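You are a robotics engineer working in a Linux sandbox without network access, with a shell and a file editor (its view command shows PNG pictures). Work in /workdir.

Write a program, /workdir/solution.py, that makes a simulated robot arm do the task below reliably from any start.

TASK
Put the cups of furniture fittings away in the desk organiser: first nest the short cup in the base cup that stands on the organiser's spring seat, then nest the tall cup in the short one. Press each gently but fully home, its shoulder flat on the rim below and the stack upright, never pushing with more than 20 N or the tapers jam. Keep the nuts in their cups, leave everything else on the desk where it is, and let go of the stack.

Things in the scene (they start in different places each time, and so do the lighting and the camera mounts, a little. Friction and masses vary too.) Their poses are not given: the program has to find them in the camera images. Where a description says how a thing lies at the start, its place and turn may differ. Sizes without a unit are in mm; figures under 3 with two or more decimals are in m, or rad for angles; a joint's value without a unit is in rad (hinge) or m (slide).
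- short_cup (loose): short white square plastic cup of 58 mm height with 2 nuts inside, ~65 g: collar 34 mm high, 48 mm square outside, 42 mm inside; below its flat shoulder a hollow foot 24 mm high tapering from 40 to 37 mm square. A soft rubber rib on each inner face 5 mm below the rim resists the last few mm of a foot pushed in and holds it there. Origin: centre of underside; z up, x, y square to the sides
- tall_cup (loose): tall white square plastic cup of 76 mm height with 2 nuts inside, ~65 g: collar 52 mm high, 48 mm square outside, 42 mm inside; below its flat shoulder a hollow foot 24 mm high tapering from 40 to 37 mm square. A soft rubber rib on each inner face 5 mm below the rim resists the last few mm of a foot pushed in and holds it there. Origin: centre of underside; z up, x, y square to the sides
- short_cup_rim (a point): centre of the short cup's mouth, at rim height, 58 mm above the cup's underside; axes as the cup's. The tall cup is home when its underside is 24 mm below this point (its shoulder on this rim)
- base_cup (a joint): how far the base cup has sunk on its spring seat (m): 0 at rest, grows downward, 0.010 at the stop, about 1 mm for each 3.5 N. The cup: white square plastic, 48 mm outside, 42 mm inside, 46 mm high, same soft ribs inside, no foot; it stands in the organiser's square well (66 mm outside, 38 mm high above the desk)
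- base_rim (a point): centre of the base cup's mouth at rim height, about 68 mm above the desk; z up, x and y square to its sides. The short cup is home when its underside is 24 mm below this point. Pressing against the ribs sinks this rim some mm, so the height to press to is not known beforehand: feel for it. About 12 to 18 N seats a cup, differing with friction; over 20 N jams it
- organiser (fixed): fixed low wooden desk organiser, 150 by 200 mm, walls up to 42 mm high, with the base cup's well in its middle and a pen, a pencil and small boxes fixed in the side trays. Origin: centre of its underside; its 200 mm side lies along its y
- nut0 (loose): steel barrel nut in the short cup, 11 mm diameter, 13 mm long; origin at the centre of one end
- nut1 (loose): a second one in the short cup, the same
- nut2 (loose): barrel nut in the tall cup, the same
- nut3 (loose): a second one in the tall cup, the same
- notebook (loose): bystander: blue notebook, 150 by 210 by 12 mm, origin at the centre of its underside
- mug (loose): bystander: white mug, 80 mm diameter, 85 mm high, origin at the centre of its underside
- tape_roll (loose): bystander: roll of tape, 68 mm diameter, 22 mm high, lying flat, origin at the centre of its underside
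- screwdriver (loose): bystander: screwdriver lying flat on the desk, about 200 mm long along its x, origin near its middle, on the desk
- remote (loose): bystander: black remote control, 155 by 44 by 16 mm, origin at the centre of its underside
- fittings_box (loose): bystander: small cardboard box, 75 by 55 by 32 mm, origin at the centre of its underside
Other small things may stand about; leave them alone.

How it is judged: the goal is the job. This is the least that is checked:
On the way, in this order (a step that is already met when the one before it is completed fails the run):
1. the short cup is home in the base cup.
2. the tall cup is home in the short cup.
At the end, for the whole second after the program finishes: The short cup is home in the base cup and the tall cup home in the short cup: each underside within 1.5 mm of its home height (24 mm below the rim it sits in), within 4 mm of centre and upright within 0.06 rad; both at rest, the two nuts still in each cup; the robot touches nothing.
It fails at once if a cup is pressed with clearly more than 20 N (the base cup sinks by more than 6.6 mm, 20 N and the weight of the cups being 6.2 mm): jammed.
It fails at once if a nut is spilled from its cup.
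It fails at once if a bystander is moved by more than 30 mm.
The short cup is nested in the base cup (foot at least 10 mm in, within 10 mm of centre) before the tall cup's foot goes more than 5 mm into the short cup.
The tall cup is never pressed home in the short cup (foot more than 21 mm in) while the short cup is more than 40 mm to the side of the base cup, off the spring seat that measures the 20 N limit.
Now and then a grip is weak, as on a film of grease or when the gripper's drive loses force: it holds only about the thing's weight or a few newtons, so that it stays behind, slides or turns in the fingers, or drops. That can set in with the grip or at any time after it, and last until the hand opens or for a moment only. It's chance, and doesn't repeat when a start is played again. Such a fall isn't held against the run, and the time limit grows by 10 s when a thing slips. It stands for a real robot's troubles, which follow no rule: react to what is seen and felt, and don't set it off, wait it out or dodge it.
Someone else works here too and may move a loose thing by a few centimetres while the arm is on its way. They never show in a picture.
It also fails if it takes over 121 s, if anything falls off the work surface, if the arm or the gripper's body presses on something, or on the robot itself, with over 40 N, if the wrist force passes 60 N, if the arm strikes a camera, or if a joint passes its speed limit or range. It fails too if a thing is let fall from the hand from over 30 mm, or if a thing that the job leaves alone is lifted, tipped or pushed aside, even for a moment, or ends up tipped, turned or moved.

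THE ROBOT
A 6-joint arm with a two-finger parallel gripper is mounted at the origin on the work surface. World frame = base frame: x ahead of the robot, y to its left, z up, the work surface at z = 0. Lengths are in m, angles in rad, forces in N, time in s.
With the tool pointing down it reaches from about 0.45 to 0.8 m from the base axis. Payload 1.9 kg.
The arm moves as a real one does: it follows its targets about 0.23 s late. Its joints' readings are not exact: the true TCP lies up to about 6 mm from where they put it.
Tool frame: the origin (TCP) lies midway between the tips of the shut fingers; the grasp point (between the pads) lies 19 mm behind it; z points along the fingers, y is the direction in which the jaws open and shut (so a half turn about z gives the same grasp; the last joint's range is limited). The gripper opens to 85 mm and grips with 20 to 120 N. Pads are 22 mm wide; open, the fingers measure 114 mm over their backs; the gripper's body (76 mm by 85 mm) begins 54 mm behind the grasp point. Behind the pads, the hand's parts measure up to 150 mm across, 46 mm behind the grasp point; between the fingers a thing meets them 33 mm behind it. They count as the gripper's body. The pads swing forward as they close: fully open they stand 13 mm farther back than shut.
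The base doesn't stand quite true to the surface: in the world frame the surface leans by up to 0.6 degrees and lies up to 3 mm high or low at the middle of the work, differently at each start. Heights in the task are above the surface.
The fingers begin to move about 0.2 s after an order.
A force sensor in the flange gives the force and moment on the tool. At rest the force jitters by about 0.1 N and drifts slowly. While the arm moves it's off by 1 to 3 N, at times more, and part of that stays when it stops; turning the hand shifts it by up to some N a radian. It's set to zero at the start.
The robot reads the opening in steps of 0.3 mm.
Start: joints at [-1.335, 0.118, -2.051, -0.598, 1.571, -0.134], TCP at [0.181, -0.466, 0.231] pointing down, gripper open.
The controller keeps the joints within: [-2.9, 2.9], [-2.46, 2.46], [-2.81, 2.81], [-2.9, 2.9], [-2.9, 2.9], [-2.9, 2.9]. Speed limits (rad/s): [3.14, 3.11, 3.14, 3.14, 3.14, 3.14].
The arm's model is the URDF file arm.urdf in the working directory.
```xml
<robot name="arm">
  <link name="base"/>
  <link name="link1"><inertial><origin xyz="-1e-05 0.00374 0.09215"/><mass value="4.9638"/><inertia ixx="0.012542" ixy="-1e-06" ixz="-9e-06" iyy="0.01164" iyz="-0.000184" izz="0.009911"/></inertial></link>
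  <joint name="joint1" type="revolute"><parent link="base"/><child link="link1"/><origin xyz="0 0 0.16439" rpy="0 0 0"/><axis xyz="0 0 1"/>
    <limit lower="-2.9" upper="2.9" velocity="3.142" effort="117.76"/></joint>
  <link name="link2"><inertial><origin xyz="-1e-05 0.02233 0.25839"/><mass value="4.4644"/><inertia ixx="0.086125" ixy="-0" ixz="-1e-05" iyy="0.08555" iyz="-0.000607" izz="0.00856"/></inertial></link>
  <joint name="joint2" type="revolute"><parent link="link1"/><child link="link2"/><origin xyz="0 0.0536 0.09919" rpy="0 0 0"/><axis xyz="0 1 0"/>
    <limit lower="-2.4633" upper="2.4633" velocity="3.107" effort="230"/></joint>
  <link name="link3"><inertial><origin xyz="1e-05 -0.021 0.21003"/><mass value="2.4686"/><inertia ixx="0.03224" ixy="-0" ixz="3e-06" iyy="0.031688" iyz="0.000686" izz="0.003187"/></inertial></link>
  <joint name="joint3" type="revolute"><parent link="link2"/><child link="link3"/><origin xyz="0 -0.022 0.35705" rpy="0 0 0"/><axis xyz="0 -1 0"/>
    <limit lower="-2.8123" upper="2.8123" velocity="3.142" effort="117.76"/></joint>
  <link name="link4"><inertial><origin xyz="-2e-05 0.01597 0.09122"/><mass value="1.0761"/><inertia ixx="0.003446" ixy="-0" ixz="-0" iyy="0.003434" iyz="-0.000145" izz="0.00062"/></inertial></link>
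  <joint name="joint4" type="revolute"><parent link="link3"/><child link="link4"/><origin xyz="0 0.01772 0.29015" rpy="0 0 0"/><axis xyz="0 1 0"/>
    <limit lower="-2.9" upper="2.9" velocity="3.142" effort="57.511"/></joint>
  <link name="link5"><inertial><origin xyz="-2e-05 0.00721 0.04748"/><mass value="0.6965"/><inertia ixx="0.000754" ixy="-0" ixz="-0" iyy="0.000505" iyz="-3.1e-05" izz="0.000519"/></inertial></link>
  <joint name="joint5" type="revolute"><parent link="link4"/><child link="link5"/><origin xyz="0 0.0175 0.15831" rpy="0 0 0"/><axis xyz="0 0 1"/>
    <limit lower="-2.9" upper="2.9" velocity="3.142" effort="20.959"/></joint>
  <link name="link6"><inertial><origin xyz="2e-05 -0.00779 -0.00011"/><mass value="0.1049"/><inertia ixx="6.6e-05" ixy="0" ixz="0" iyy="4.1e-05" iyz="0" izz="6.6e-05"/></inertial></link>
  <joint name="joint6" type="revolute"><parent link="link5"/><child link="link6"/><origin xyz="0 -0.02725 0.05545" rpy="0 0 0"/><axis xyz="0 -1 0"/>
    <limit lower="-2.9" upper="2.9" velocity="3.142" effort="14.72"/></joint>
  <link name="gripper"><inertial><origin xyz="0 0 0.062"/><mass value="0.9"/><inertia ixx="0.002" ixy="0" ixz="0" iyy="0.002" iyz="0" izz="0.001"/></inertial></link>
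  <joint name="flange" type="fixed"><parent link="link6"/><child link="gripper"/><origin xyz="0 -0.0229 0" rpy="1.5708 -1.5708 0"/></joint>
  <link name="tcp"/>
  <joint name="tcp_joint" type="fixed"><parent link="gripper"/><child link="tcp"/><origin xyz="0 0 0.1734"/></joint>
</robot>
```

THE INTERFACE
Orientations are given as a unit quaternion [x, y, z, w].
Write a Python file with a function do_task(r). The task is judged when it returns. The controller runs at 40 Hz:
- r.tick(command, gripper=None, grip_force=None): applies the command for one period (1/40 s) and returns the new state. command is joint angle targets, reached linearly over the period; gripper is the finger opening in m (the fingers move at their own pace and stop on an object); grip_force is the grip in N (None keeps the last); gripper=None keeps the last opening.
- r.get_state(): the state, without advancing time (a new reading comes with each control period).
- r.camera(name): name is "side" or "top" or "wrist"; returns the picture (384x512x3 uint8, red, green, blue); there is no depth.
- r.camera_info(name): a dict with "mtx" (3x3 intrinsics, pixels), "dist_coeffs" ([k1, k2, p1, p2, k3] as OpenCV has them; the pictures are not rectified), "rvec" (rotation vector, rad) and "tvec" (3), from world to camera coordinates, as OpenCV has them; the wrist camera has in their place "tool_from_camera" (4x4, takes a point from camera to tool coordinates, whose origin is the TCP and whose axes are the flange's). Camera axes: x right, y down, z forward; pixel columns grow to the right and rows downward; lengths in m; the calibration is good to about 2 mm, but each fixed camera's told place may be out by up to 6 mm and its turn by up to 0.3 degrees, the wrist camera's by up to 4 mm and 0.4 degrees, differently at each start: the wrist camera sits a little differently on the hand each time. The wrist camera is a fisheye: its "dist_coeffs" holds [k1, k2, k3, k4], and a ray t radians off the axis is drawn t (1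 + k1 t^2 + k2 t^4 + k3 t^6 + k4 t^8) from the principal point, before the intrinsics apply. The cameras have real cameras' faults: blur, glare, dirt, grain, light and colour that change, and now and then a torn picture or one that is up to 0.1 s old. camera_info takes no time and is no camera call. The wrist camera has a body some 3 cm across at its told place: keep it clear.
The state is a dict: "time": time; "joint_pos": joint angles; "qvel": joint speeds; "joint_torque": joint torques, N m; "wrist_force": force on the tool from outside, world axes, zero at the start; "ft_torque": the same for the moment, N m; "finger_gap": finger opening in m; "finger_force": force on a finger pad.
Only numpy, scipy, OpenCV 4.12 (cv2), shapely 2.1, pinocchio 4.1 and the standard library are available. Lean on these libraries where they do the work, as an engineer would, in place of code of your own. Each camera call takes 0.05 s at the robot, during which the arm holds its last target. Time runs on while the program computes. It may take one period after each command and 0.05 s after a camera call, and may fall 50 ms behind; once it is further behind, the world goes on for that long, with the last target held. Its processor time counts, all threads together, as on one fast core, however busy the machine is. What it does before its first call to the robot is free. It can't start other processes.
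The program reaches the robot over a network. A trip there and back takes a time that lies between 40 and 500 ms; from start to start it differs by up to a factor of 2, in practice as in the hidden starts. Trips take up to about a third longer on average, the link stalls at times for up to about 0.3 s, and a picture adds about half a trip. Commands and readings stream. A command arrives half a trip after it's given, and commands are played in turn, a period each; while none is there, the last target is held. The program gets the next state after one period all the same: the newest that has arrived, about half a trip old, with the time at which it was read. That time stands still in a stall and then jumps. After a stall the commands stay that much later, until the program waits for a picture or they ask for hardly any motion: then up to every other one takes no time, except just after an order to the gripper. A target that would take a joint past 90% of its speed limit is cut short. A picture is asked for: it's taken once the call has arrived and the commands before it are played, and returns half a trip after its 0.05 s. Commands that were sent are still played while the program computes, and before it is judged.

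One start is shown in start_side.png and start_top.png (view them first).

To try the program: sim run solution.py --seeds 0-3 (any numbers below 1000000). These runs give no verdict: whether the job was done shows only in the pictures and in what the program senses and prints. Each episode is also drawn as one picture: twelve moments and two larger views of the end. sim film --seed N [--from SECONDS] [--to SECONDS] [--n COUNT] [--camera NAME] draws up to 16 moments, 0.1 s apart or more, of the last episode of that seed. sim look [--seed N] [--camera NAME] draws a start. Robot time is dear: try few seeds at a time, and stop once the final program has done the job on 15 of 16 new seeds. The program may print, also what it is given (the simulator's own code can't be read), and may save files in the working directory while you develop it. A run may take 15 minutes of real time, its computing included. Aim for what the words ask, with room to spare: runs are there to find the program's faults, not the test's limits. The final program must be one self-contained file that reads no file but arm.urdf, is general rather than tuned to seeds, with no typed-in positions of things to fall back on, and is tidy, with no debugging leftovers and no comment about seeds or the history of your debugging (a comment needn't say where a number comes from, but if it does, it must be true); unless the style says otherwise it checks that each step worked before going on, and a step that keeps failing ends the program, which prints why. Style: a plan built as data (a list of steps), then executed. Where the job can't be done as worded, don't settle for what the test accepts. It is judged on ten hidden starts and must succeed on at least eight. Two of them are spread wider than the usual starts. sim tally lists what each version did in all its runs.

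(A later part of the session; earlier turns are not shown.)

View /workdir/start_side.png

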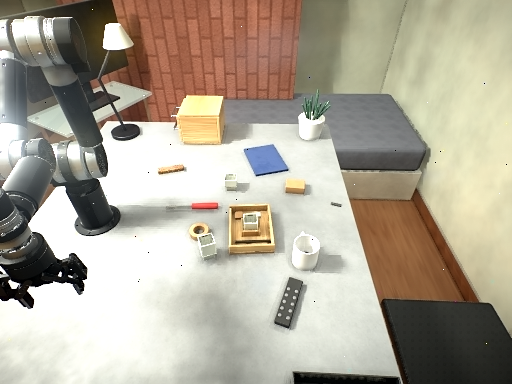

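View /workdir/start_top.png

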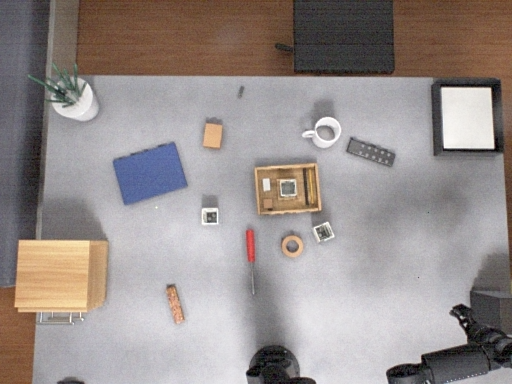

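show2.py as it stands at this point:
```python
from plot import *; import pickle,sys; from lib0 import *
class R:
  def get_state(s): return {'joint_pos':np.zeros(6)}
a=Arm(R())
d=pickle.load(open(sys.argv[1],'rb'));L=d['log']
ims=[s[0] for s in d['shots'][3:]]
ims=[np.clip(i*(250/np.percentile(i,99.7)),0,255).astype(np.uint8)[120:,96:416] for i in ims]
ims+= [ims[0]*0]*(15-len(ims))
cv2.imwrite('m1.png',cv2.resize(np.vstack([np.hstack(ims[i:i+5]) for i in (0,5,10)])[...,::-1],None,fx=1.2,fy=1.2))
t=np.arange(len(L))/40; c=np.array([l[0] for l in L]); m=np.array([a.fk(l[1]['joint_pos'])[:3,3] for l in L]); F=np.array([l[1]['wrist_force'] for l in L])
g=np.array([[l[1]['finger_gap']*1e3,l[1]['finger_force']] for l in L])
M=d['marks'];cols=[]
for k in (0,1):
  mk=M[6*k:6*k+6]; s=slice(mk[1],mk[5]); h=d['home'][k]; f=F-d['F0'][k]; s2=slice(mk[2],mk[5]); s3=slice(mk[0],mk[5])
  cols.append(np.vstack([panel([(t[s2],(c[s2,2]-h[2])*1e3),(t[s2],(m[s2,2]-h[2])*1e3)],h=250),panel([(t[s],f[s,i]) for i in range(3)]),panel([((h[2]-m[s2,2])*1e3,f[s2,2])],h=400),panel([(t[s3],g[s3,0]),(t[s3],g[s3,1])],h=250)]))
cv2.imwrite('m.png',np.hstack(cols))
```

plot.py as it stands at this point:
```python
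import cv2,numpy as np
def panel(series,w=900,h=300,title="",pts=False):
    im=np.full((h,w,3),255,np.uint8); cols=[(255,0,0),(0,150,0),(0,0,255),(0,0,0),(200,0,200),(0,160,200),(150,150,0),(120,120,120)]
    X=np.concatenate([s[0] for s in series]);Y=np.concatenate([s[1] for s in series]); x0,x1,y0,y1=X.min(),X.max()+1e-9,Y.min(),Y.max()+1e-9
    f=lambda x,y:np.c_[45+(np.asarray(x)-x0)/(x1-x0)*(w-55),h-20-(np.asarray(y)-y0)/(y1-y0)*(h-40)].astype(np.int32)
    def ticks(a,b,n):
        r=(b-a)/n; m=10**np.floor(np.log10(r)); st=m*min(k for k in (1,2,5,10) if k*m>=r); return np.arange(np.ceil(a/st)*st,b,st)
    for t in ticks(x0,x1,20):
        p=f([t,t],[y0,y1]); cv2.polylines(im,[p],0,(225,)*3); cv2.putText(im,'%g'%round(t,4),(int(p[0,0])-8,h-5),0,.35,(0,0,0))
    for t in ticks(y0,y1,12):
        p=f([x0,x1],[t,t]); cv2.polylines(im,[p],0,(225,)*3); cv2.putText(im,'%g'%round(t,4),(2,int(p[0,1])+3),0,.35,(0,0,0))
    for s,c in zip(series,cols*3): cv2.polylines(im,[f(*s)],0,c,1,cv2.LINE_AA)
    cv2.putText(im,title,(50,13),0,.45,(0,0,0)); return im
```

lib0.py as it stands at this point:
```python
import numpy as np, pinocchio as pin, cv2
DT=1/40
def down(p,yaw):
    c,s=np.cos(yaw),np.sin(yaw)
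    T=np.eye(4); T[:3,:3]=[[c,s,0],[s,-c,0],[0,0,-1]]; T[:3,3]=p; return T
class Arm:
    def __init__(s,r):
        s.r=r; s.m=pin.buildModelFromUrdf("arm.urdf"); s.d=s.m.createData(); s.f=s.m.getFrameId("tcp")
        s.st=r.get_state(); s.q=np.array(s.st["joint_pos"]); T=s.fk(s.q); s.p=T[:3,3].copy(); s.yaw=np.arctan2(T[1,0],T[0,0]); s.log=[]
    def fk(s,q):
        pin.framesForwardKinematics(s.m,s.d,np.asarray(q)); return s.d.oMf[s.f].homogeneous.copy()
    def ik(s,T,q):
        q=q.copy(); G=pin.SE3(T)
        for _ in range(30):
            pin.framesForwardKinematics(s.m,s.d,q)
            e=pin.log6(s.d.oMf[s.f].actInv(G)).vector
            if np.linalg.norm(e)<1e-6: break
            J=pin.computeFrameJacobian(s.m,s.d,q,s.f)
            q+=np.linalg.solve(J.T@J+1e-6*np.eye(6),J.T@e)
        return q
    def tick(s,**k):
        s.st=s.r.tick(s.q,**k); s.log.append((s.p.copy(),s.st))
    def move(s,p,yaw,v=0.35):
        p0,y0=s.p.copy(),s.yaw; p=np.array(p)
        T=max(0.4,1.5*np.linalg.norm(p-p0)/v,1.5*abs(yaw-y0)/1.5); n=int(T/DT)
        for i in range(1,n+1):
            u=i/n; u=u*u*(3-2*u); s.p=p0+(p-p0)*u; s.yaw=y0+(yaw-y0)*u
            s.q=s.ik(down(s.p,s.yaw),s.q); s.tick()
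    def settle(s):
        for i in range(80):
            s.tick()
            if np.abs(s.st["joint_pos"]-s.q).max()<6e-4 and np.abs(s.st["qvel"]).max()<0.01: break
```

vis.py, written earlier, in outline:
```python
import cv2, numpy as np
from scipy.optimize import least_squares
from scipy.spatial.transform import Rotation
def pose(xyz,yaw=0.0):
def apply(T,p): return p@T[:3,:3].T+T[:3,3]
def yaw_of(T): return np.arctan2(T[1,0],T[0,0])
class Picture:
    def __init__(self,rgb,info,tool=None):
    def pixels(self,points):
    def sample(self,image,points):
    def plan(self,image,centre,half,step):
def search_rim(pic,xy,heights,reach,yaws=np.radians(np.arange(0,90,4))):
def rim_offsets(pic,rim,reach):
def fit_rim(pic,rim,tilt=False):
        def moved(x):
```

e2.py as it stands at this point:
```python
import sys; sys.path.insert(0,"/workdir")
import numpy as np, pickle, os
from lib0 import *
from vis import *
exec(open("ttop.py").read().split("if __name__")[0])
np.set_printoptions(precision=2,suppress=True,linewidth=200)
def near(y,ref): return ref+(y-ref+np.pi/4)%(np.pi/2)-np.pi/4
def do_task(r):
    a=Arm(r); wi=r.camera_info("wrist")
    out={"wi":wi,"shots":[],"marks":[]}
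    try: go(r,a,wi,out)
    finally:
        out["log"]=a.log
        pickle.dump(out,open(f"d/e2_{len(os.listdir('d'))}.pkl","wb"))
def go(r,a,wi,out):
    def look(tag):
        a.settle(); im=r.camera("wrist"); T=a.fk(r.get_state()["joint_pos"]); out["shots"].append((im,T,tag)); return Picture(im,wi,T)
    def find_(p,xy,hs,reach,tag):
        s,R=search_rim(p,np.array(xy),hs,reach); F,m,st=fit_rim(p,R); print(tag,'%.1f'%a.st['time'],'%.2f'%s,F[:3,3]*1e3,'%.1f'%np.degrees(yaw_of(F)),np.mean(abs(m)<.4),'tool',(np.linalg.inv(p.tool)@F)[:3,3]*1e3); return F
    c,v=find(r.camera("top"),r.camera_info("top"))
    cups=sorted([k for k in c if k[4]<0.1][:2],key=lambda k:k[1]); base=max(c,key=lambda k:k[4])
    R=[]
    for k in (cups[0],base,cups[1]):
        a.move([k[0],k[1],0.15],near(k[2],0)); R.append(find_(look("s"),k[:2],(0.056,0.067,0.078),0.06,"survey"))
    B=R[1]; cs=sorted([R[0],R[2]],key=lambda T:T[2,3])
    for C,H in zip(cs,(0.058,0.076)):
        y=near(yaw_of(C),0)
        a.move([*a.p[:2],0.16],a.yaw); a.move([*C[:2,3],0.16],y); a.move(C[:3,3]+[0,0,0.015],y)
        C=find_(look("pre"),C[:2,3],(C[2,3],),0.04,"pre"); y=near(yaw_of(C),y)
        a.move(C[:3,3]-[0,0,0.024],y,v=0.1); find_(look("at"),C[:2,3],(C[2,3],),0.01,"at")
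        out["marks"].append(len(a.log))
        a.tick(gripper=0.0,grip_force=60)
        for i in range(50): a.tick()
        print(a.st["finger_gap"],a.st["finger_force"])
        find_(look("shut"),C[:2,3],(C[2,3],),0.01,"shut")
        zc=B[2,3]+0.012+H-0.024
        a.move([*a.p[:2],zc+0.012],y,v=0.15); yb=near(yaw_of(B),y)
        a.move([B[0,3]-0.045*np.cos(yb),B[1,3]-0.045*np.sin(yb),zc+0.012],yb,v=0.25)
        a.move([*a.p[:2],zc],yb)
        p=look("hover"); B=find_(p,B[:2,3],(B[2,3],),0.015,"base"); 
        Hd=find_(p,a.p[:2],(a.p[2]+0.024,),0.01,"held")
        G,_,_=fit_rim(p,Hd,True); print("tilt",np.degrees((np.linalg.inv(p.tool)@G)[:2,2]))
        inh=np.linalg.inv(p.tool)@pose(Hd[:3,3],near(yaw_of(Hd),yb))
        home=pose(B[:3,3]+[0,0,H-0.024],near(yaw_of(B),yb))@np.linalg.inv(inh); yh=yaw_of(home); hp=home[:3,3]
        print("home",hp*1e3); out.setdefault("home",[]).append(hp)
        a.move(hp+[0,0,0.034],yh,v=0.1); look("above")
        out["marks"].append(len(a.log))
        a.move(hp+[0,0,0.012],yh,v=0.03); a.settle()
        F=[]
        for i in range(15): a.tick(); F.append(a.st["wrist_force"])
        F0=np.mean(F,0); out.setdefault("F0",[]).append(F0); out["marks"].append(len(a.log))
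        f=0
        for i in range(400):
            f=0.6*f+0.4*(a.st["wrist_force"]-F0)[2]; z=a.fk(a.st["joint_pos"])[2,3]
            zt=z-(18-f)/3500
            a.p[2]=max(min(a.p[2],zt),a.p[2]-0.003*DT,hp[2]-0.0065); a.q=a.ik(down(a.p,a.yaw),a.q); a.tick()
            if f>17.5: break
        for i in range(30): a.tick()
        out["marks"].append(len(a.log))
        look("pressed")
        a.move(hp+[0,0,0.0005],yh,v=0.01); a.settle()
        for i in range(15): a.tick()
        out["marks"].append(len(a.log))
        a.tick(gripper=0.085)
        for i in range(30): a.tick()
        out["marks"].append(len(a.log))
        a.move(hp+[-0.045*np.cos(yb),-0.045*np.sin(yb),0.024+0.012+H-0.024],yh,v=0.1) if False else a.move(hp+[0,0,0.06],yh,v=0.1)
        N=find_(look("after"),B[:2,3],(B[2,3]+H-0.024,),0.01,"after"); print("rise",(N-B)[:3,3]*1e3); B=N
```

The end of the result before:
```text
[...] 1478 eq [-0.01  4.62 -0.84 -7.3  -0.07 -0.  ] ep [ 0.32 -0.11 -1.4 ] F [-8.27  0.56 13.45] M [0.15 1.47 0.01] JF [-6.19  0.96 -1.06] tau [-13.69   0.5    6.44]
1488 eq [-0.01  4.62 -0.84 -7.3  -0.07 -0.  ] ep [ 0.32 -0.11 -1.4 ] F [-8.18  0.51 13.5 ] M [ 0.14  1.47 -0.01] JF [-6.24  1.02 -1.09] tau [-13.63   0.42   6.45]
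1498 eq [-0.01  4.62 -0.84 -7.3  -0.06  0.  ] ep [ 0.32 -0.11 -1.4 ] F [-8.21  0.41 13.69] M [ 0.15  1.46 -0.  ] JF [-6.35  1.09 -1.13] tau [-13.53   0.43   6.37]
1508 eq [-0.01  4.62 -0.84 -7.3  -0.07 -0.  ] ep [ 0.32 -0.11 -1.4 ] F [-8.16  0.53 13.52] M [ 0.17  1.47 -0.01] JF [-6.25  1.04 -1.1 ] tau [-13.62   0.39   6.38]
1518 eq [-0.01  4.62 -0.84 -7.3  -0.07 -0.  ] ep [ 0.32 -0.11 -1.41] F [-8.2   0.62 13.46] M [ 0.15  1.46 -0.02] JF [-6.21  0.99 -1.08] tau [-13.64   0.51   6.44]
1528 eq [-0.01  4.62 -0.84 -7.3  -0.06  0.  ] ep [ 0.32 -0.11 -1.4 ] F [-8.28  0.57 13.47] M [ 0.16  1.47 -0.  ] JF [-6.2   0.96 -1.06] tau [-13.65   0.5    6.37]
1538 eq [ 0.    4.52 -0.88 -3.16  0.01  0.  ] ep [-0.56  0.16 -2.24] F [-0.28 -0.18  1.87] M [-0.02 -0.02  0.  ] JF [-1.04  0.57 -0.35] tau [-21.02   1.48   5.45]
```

```bash
cd /workdir; python3 - <<'E'
s=open('e2.py').read()
i=s.index('        a.move(hp+[0,0,0.034]'); 
s=s[:i]+'''        a.move(hp+[0,0,0.034],yh,v=0.1)
        out["marks"].append(len(a.log))
        a.move(hp+[0,0,0.008],yh,v=0.03); a.settle()
        a.tick(gripper=0.06)
        for i in range(20): a.tick()
        a.move(hp+[0,0,0.008+0.024+0.006],yh,v=0.1)
        a.tick(gripper=0.038)
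        for i in range(10): a.tick()
        N=find_(look("loose"),B[:2,3],(B[2,3]+H-0.024+0.007,),0.01,"loose"); print("rise",(N-B)[:3,3]*1e3,a.st["finger_gap"])
        a.move(a.p-[0,0,0.004],yh); a.settle()
        F=[]
        for i in range(15): a.tick(); F.append(a.st["wrist_force"])
        F0=np.mean(F,0); out.setdefault("F0",[]).append(F0); out["marks"].append(len(a.log))
        f=0; hp[2]+=0.024
        for i in range(600):
            f=0.6*f+0.4*(a.st["wrist_force"]-F0)[2]; z=a.fk(a.st["joint_pos"])[2,3]
            zt=z-(17.5-f)/3500-f*0.00005
            a.p[2]=max(min(a.p[2]-0.0003*DT,zt),a.p[2]-0.003*DT,hp[2]-0.016); a.q=a.ik(down(a.p,a.yaw),a.q); a.tick()
            if f>17.5: break
        for i in range(30): a.tick()
        out["marks"].append(len(a.log))
        find_(look("pressed"),B[:2,3],(B[2,3]+H-0.024-0.005,),0.01,"pressed")
        out["marks"].append(len(a.log))
        a.move(hp+[0,0,0.005],yh,v=0.01); a.tick(gripper=0.085); a.settle()
        out["marks"].append(len(a.log))
        a.move(hp+[0,0,0.03],yh,v=0.1)
        N=find_(look("after"),B[:2,3],(B[2,3]+H-0.024,),0.01,"after"); print("rise",(N-B)[:3,3]*1e3); B=N
'''
open('e3.py','w').write(s)
E
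sim run e3.py --seeds 3; python3 show2.py d/e2_5.pkl
```

View /workdir/m.png

View /workdir/m1.png

```text
seed 3: ran (95.17 s, 0.33 s of it while the program computed)
  peaks (forces smoothed over 0.04 s; joint_speed as a share of its limit): {'wrist_N': 18.12, 'joint_speed': 0.49}
  printed:
    survey 3.2 0.35 [ 572.99 -302.93   68.33] 13.8 0.9583333333333334 tool [-1.59 -5.67 81.67]
    survey 5.8 0.38 [573.49 -90.21  62.21] 65.0 1.0 tool [-2.68 -5.16 87.78]
    survey 8.3 0.33 [619.96 120.08  52.23] 82.9 0.9583333333333334 tool [ 1.41 -4.31 97.78]
    pre 11.2 0.27 [620.41 119.8   51.98] 83.0 0.75 tool [ 0.48  0.27 15.28]
    at 14.0 0.24 [620.71 119.69  52.21] 82.5 0.9166666666666666 tool [  0.44   0.4  -24.25]
    0.046880000000000005 62.36918807029724
    shut 17.9 0.35 [621.35 120.73  52.55] 82.9 0.75 tool [  0.48  -0.6  -24.18]
    base 21.7 0.28 [574.02 -90.89  61.23] 64.9 0.75 tool [45.75  0.4  47.02]
    held 21.7 0.38 [533.62 -71.08 133.19] 65.1 0.7916666666666666 tool [  0.77  -0.5  -24.94]
    tilt [2.31 0.91]
    home [573.12 -91.02  70.29]
    loose 26.7 0.20 [575.82 -86.36 100.3 ] 64.8 0.6666666666666666 tool [ 0.48 -5.35  7.97]
    rise [ 1.8   4.53 39.07] 0.038090000000000006
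    pressed 46.2 0.23 [574.51 -97.03  95.32] 65.2 0.6666666666666666 tool [ 1.88  5.02 -5.79]
    after 50.4 0.45 [574.44 -90.93  98.04] 65.1 0.9583333333333334 tool [ 1.13 -0.77 26.23]
    rise [ 0.42 -0.04 36.8 ]
    pre 53.7 0.35 [ 573.59 -303.29   68.71] 13.9 0.9583333333333334 tool [ 0.48  0.48 14.66]
    at 55.6 0.24 [ 573.42 -303.55   68.25] 14.0 0.875 tool [ -0.17   0.21 -23.56]
    0.046880000000000005 61.96366310119629
    shut 59.4 0.35 [ 573.33 -302.73   68.2 ] 13.7 0.8333333333333334 tool [ -0.27  -0.82 -23.19]
    base 63.9 0.29 [574.14 -91.    95.12] 65.0 0.7083333333333334 tool [44.75  0.2  66.95]
    held 63.9 0.46 [533.89 -71.51 186.09] 65.2 0.8333333333333334 tool [  0.04  -0.54 -24.03]
    tilt [1.21 0.62]
    home [573.87 -91.48 123.08]
    loose 69.0 0.24 [576.53 -86.25 153.42] 65.2 0.75 tool [ 0.2  -5.86  7.64]
    rise [ 2.39  4.75 58.3 ] 0.038090000000000006
    pressed 88.9 0.27 [574.49 -96.79 146.65] 64.9 0.6666666666666666 tool [ 0.83  4.68 -4.29]
    after 93.2 0.40 [574.32 -91.19 149.92] 65.2 1.0 tool [ 0.24 -0.63 27.13]
    rise [ 0.18 -0.18 54.8 ]
seed 3 drawn, picture: /workdir/pics/film_6_3.png
1 run
```

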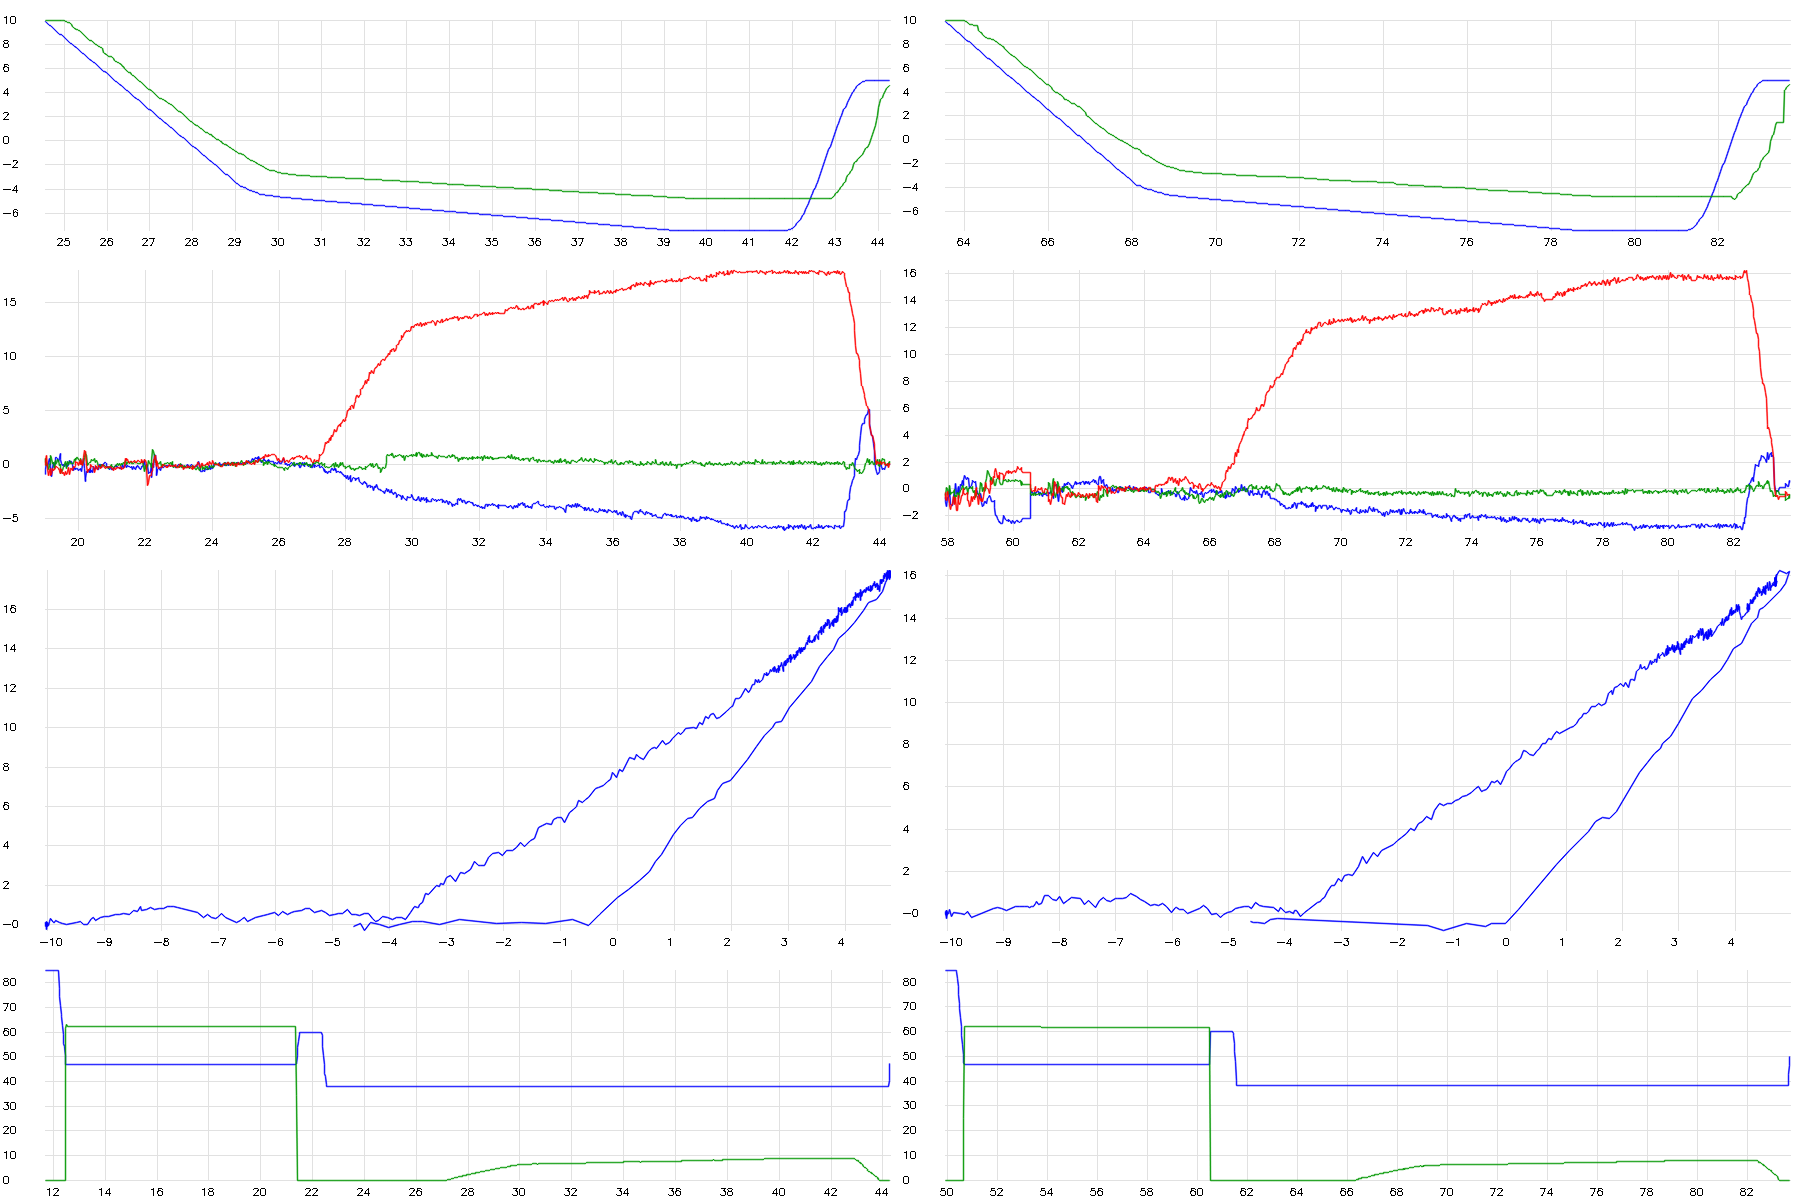

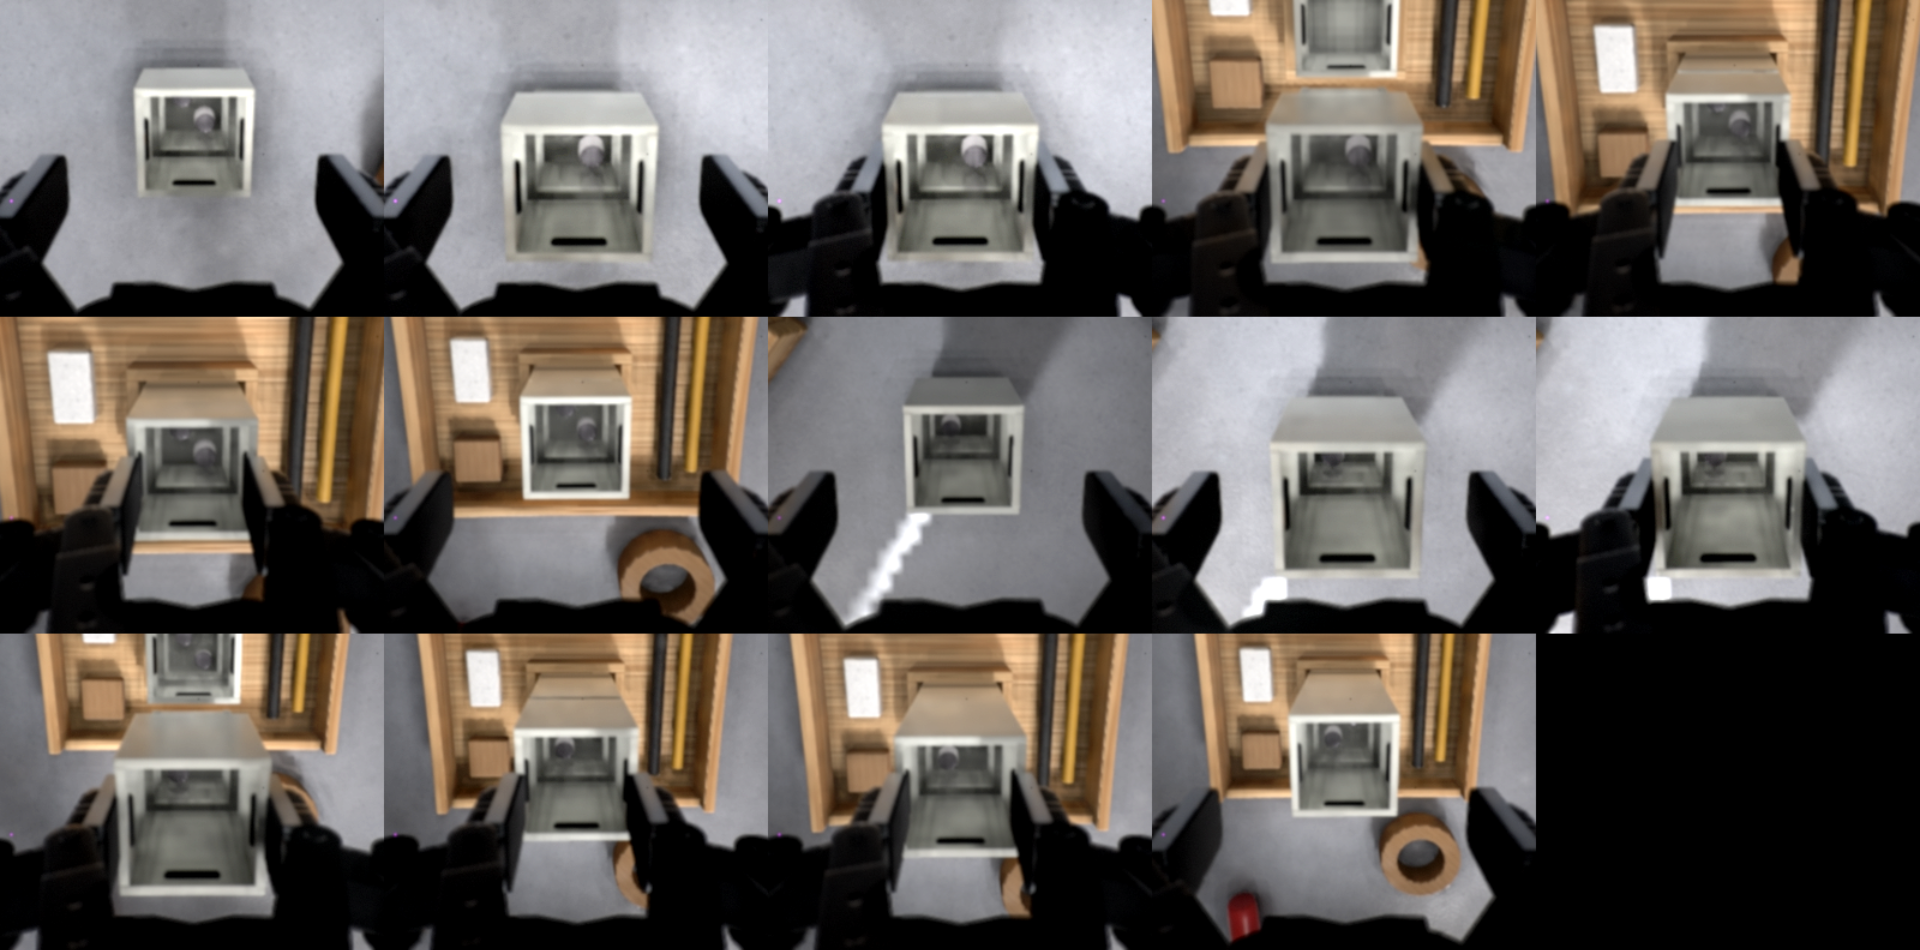

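```bash
cd /workdir; cat > j.py <<'E'
from plot import *; import pickle,sys; from lib0 import *
np.set_printoptions(precision=2,suppress=True,linewidth=200)
class R:
  def get_state(s): return {'joint_pos':np.zeros(6)}
a=Arm(R())
d=pickle.load(open('d/e2_5.pkl','rb'));L=d['log'];M=d['marks']
for k in (0,6):
 ref=L[M[k+2]][1]; T=a.fk(ref['joint_pos']); yaw=np.arctan2(T[1,0],T[0,0])
 for i in list(range(M[k+2]+90,M[k+2]+230,14))+list(range(M[k+2]+230,M[k+3],80))+list(range(M[k+4]+30,M[k+5],6)):
  p,s=L[i]; q=a.ik(down(p,yaw),s['joint_pos']); J=pin.computeFrameJacobian(a.m,a.d,q,a.f,pin.LOCAL_WORLD_ALIGNED)
  F=s['wrist_force']-d['F0'][k//6]; Tm=a.fk(s['joint_pos'])
  print(i,'eq',(s['joint_pos']-q)[:5]*1e3,'ep',(Tm[:3,3]-p)*1e3,'z %.2f'%(Tm[2,3]*1e3),'F',F,'ff %.2f'%s['finger_force'],'M',s['ft_torque']-ref['ft_torque'],'JF',(J[:3].T@F)[1:4])
 print()
E
python3 j.py
cat > prof.py <<'E'
from vis import *; import pickle; from plot import *
d=pickle.load(open('d/e2_5.pkl','rb'))
tiles=[]
for idx,xyz in ((1,(.5735,-.0902,.0622)),(6,(.574,-.0909,.0612)),(9,(.5744,-.0909,.098)),(13,(.5741,-.091,.0951)),(16,(.5743,-.0912,.1499)),(6,(.5336,-.0711,.1332))):
    im,T,tag=d['shots'][idx]; p=Picture(im,d['wi'],T); R,m,_=fit_rim(p,pose(xyz,np.radians(65-90)))
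    g=np.arange(-150,151)*0.0002; X,Y=np.meshgrid(-g,-g,indexing='ij')
    v=p.sample(p.grey,apply(R,np.stack([X,Y,0*X],-1))); 
    pr=panel([(g*1e3,v[75:225].mean(0)),(g*1e3,v[:,75:225].mean(1))],602,300,tag)
    v=cv2.cvtColor(cv2.resize(np.clip(v*250/v.max(),0,255).astype(np.uint8),None,fx=2,fy=2),cv2.COLOR_GRAY2BGR)
    for h in (210,240): cv2.rectangle(v,(301-h,301-h),(301+h,301+h),(0,0,255))
    tiles.append(np.vstack([v,pr]))
cv2.imwrite('m.png',np.vstack([np.hstack(tiles[:3]),np.hstack(tiles[3:])]))
E
python3 prof.py
```

View /workdir/m.png

```text
1072 eq [ 0.02 -4.08  1.    5.08  0.01] ep [0.   0.01 1.65] z 99.11 F [-0.02 -0.06  0.6 ] ff 0.00 M [-0.01 -0.01  0.01] JF [-0.35  0.23 -0.13]
1086 eq [ 0.01 -4.16  1.    5.15  0.01] ep [0.   0.01 1.67] z 98.09 F [-0.09  0.19  0.37] ff 0.00 M [-0.01 -0.    0.  ] JF [-0.19  0.08 -0.05]
1100 eq [ 0.01 -4.42  1.16  4.98 -0.  ] ep [ 0.16 -0.04  1.92] z 97.29 F [-0.63 -0.28  2.38] ff 0.94 M [-0.02  0.13  0.02] JF [-1.28  0.65 -0.39]
1114 eq [ 0.01 -4.33  1.18  4.76 -0.01] ep [ 0.2  -0.06  1.92] z 96.24 F [-0.7  -0.08  3.76] ff 1.78 M [-0.    0.12  0.02] JF [-2.06  1.11 -0.66]
1128 eq [ 0.01 -4.49  1.23  4.85 -0.01] ep [ 0.24 -0.06  2.02] z 95.28 F [-1.36 -0.36  5.47] ff 2.67 M [-0.02  0.16  0.02] JF [-2.95  1.49 -0.9 ]
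1142 eq [ 0.01 -4.56  1.35  4.34 -0.03] ep [ 0.42 -0.12  2.21] z 94.42 F [-1.62 -0.38  7.37] ff 3.46 M [-0.05  0.29  0.01] JF [-4.    2.08 -1.25]
1156 eq [-0.   -4.81  1.54  4.05 -0.04] ep [ 0.61 -0.18  2.48] z 93.65 F [-2.12  0.01  8.97] ff 4.22 M [-0.07  0.42 -0.01] JF [-4.82  2.39 -1.46]
1170 eq [-0.21 -4.55  1.63  3.08  0.02] ep [ 0.81 -0.35  2.57] z 92.91 F [-2.5   0.93  9.94] ff 4.91 M [0.15 0.42 0.  ] JF [-5.27  2.47 -1.53]
1184 eq [-0.22 -3.65  1.57  1.47  0.  ] ep [ 0.97 -0.4   2.37] z 92.23 F [-2.91  0.88 11.49] ff 5.67 M [0.13 0.54 0.01] JF [-6.09  2.86 -1.78]
1198 eq [-0.22 -2.46  1.43 -0.48 -0.01] ep [ 1.13 -0.45  2.06] z 91.72 F [-3.    0.91 12.72] ff 6.22 M [0.1  0.64 0.01] JF [-6.79  3.27 -2.02]
1212 eq [-0.22 -2.03  1.41 -1.19 -0.02] ep [ 1.2  -0.48  1.95] z 91.50 F [-3.3   0.67 12.94] ff 6.41 M [0.1  0.64 0.02] JF [-6.88  3.25 -2.02]
1292 eq [-0.23 -2.01  1.72 -1.5  -0.04] ep [ 1.41 -0.54  2.12] z 91.07 F [-3.71  0.52 14.07] ff 6.83 M [0.06 0.74 0.02] JF [-7.46  3.49 -2.18]
1372 eq [-0.23 -2.22  1.74 -1.73 -0.04] ep [ 1.5  -0.57  2.3 ] z 90.64 F [-3.96  0.12 15.16] ff 7.41 M [0.03 0.81 0.01] JF [-8.07  3.83 -2.38]
1452 eq [-0.23 -2.31  2.04 -1.79 -0.06] ep [ 1.67 -0.62  2.48] z 90.22 F [-4.53  0.02 16.06] ff 7.72 M [0.01 0.9  0.01] JF [-8.49  3.91 -2.46]
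1532 eq [-0.23 -2.52  2.05 -2.01 -0.07] ep [ 1.75 -0.65  2.65] z 89.79 F [-5.    0.2  17.38] ff 8.28 M [-0.    1.    0.01] JF [-9.16  4.16 -2.63]
1706 eq [ -0.24   9.7   -0.24 -16.85  -0.08] ep [ 1.86 -0.68 -2.08] z 89.52 F [-5.7   0.16 17.86] ff 8.59 M [-0.01  1.08  0.  ] JF [-9.34  4.09 -2.58]
1712 eq [ -0.24  13.46  -1.05 -21.42  -0.08] ep [ 1.86 -0.68 -3.57] z 89.52 F [-5.92  0.07 17.56] ff 8.59 M [-0.01  1.08  0.  ] JF [-9.15  3.92 -2.48]
1718 eq [ -0.24  16.52  -1.88 -24.73  -0.07] ep [ 1.71 -0.64 -4.93] z 89.66 F [-4.37 -0.24 16.91] ff 8.32 M [-0.05  0.8   0.  ] JF [-9.05  4.43 -2.69]
1724 eq [ -0.24  17.87  -2.69 -26.1   -0.05] ep [ 1.44 -0.56 -5.73] z 90.28 F [-2.18 -0.03 14.88] ff 7.27 M [-0.06  0.45  0.02] JF [-8.23  4.64 -2.71]
1730 eq [ -0.24  17.36  -3.43 -24.85  -0.  ] ep [ 0.95 -0.41 -5.98] z 91.28 F [ 0.5  -0.49 11.  ] ff 5.55 M [-0.09 -0.13  0.01] JF [-6.44  4.44 -2.49]
1736 eq [ -0.23  17.18  -4.04 -24.13   0.02] ep [ 0.58 -0.3  -6.26] z 92.02 F [ 2.69 -0.77  8.36] ff 4.27 M [-0.13 -0.56 -0.  ] JF [-5.28  4.46 -2.41]
1742 eq [ -0.22  15.7   -4.48 -21.57   0.07] ep [ 0.09 -0.14 -6.12] z 92.86 F [4.42 0.1  5.9 ] ff 2.87 M [-0.04 -0.89  0.  ] JF [-4.1   4.19 -2.21]
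1748 eq [ -0.23  12.07  -4.72 -14.46   0.03] ep [-0.95  0.14 -5.65] z 93.64 F [3.15 0.07 3.21] ff 1.57 M [-0.11 -0.67 -0.02] JF [-2.35  2.61 -1.36]
1754 eq [-0.23  7.65 -4.82 -7.24  0.01] ep [-1.84  0.38 -4.68] z 94.62 F [-0.29  0.28  0.51] ff 0.07 M [-0.02 -0.02  0.02] JF [-0.24  0.03 -0.03]
1760 eq [-0.22  3.33 -2.48 -2.99  0.01] ep [-1.01  0.15 -2.22] z 97.07 F [ 0.13 -0.01  0.25] ff 0.00 M [-0.02  0.   -0.01] JF [-0.17  0.16 -0.08]
1766 eq [-0.22  1.44 -1.17 -1.37  0.01] ep [-0.48  0.   -0.98] z 98.31 F [-0.23  0.02 -0.14] ff 0.00 M [ 0.   -0.    0.01] JF [ 0.12 -0.16  0.08]

2631 eq [ 0.02 -4.17  2.24  6.41  0.01] ep [0.   0.01 1.97] z 152.23 F [-0.59 -0.75 -0.19] ff 0.00 M [-0.02  0.02  0.01] JF [ 0.15 -0.24  0.12]
2645 eq [ 0.02 -4.24  2.25  6.49  0.01] ep [0.   0.01 2.  ] z 151.20 F [-0.24 -0.66  0.09] ff 0.00 M [-0.03  0.02  0.  ] JF [-0.04  0.01 -0.01]
2659 eq [ 0.01 -4.43  2.39  6.41 -0.  ] ep [ 0.1  -0.02  2.18] z 150.33 F [-0.41 -0.3   1.05] ff 0.54 M [-0.03  0.07  0.01] JF [-0.57  0.3  -0.15]
2673 eq [-0.29 -4.74  2.6   6.59  0.04] ep [ 0.17 -0.21  2.4 ] z 149.51 F [-0.07 -0.12  2.9 ] ff 1.26 M [0.11 0.03 0.02] JF [-1.67  1.19 -0.61]
2687 eq [-0.3  -4.46  2.44  6.07  0.05] ep [ 0.19 -0.22  2.29] z 148.34 F [-0.33  0.14  5.23] ff 2.22 M [0.12 0.02 0.02] JF [-2.97  2.   -1.04]
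2701 eq [-0.3  -4.62  2.57  5.99  0.04] ep [ 0.28 -0.25  2.45] z 147.46 F [-0.4   0.05  6.07] ff 2.98 M [0.13 0.09 0.  ] JF [-3.45  2.33 -1.21]
2715 eq [-0.3  -4.85  2.82  5.56  0.03] ep [ 0.51 -0.32  2.78] z 146.74 F [-0.7  -0.01  7.54] ff 3.70 M [0.1  0.14 0.01] JF [-4.27  2.81 -1.46]
2729 eq [-0.31 -4.49  2.78  4.31  0.02] ep [ 0.73 -0.38  2.81] z 146.01 F [-1.25 -0.42  8.8 ] ff 4.35 M [0.07 0.23 0.  ] JF [-4.95  3.14 -1.64]
2743 eq [-0.31 -3.51  2.46  2.15  0.01] ep [ 0.95 -0.45  2.58] z 145.29 F [-1.01 -0.09 10.55] ff 5.09 M [ 0.05  0.25 -0.01] JF [-5.98  3.92 -2.04]
2757 eq [-0.31 -2.5   2.14  0.02 -0.  ] ep [ 1.16 -0.51  2.32] z 144.77 F [-1.35  0.16 11.82] ff 5.69 M [0.01 0.28 0.01] JF [-6.66  4.27 -2.23]
2771 eq [-0.31 -2.    1.94 -0.99 -0.  ] ep [ 1.23 -0.53  2.17] z 144.46 F [-1.43 -0.03 12.17] ff 5.89 M [0.   0.29 0.01] JF [-6.86  4.4  -2.3 ]
2851 eq [-0.32 -1.88  2.12 -1.66 -0.01] ep [ 1.44 -0.6   2.32] z 144.01 F [-1.81 -0.3  12.71] ff 6.31 M [-0.    0.31  0.01] JF [-7.13  4.48 -2.35]
2931 eq [-0.32 -2.    2.37 -1.85 -0.02] ep [ 1.6  -0.64  2.53] z 143.62 F [-1.95 -0.47 13.26] ff 6.61 M [-0.02  0.3   0.01] JF [-7.44  4.66 -2.44]
3011 eq [-0.31 -2.14  2.36 -2.12 -0.  ] ep [ 1.67 -0.66  2.66] z 143.15 F [-2.28 -0.5  14.26] ff 7.06 M [0.04 0.31 0.  ] JF [-7.98  4.93 -2.59]
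3091 eq [-0.32 -2.29  2.51 -2.27 -0.01] ep [ 1.78 -0.69  2.84] z 142.74 F [-2.52 -0.18 14.94] ff 7.46 M [0.   0.37 0.  ] JF [-8.33  5.06 -2.66]
3281 eq [ -0.32   8.13  -2.39 -17.97  -0.03] ep [ 1.88 -0.72 -1.83] z 142.36 F [-2.67 -0.2  15.58] ff 7.78 M [-0.03  0.41  0.  ] JF [-8.69  5.32 -2.77]
3287 eq [ -0.32  11.36  -3.99 -22.8   -0.02] ep [ 1.88 -0.72 -3.32] z 142.36 F [-2.78 -0.02 15.76] ff 7.78 M [-0.03  0.41  0.01] JF [-8.78  5.34 -2.77]
3293 eq [ -0.31  14.57  -5.6  -26.75  -0.01] ep [ 1.69 -0.66 -5.  ] z 142.18 F [-2.16 -0.08 16.12] ff 7.87 M [-0.    0.29  0.01] JF [-9.07  5.78 -2.99]
3299 eq [ -0.3   14.95  -7.18 -26.09   0.05] ep [ 0.88 -0.41 -6.02] z 142.59 F [ 0.44 -0.05 14.48] ff 7.05 M [ 0.1  -0.06  0.01] JF [-8.41  6.19 -3.19]
3305 eq [ -0.3   15.04  -8.62 -25.63   0.08] ep [ 0.19 -0.21 -6.76] z 143.12 F [ 1.3  -0.04 12.55] ff 6.13 M [ 0.16 -0.25  0.01] JF [-7.39  5.76 -2.96]
3311 eq [ -0.29  14.96  -9.03 -24.73   0.1 ] ep [-0.15 -0.11 -7.09] z 143.85 F [ 2.08  0.32 10.19] ff 4.96 M [ 0.2  -0.39  0.02] JF [-6.1   5.07 -2.61]
3317 eq [ -0.29  14.49  -9.03 -23.04   0.12] ep [-0.43 -0.02 -7.17] z 144.51 F [2.29 0.32 7.6 ] ff 3.92 M [ 0.24 -0.5   0.01] JF [-4.62  4.08 -2.1 ]
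3323 eq [ -0.29  11.81  -8.12 -17.28   0.1 ] ep [-0.99  0.13 -6.49] z 145.56 F [2.49 0.19 4.37] ff 2.33 M [ 0.16 -0.55 -0.03] JF [-2.78  2.83 -1.46]
3329 eq [-0.32  8.02 -5.85 -8.91  0.01] ep [-1.42  0.21 -5.15] z 146.93 F [ 0.29 -0.52  0.18] ff 0.25 M [-0.03 -0.12  0.01] JF [-0.15  0.26 -0.13]
3335 eq [-0.31  4.68 -4.2  -4.26  0.01] ep [-1.36  0.2  -3.54] z 148.55 F [ 0.11 -0.44 -0.57] ff 0.00 M [-0.03  0.01  0.01] JF [ 0.3  -0.14  0.07]
3341 eq [-0.31  4.68 -4.2  -4.26  0.01] ep [-1.36  0.2  -3.54] z 148.55 F [ 0.11 -0.44 -0.57] ff 0.00 M [-0.03  0.01  0.01] JF [ 0.3  -0.14  0.07]
3347 eq [-0.31  0.5  -0.64 -0.52  0.01] ep [-0.24 -0.12 -0.45] z 151.64 F [ 0.66 -0.45 -0.45] ff 0.00 M [-0.01  0.    0.  ] JF [ 0.17  0.14 -0.07]
```

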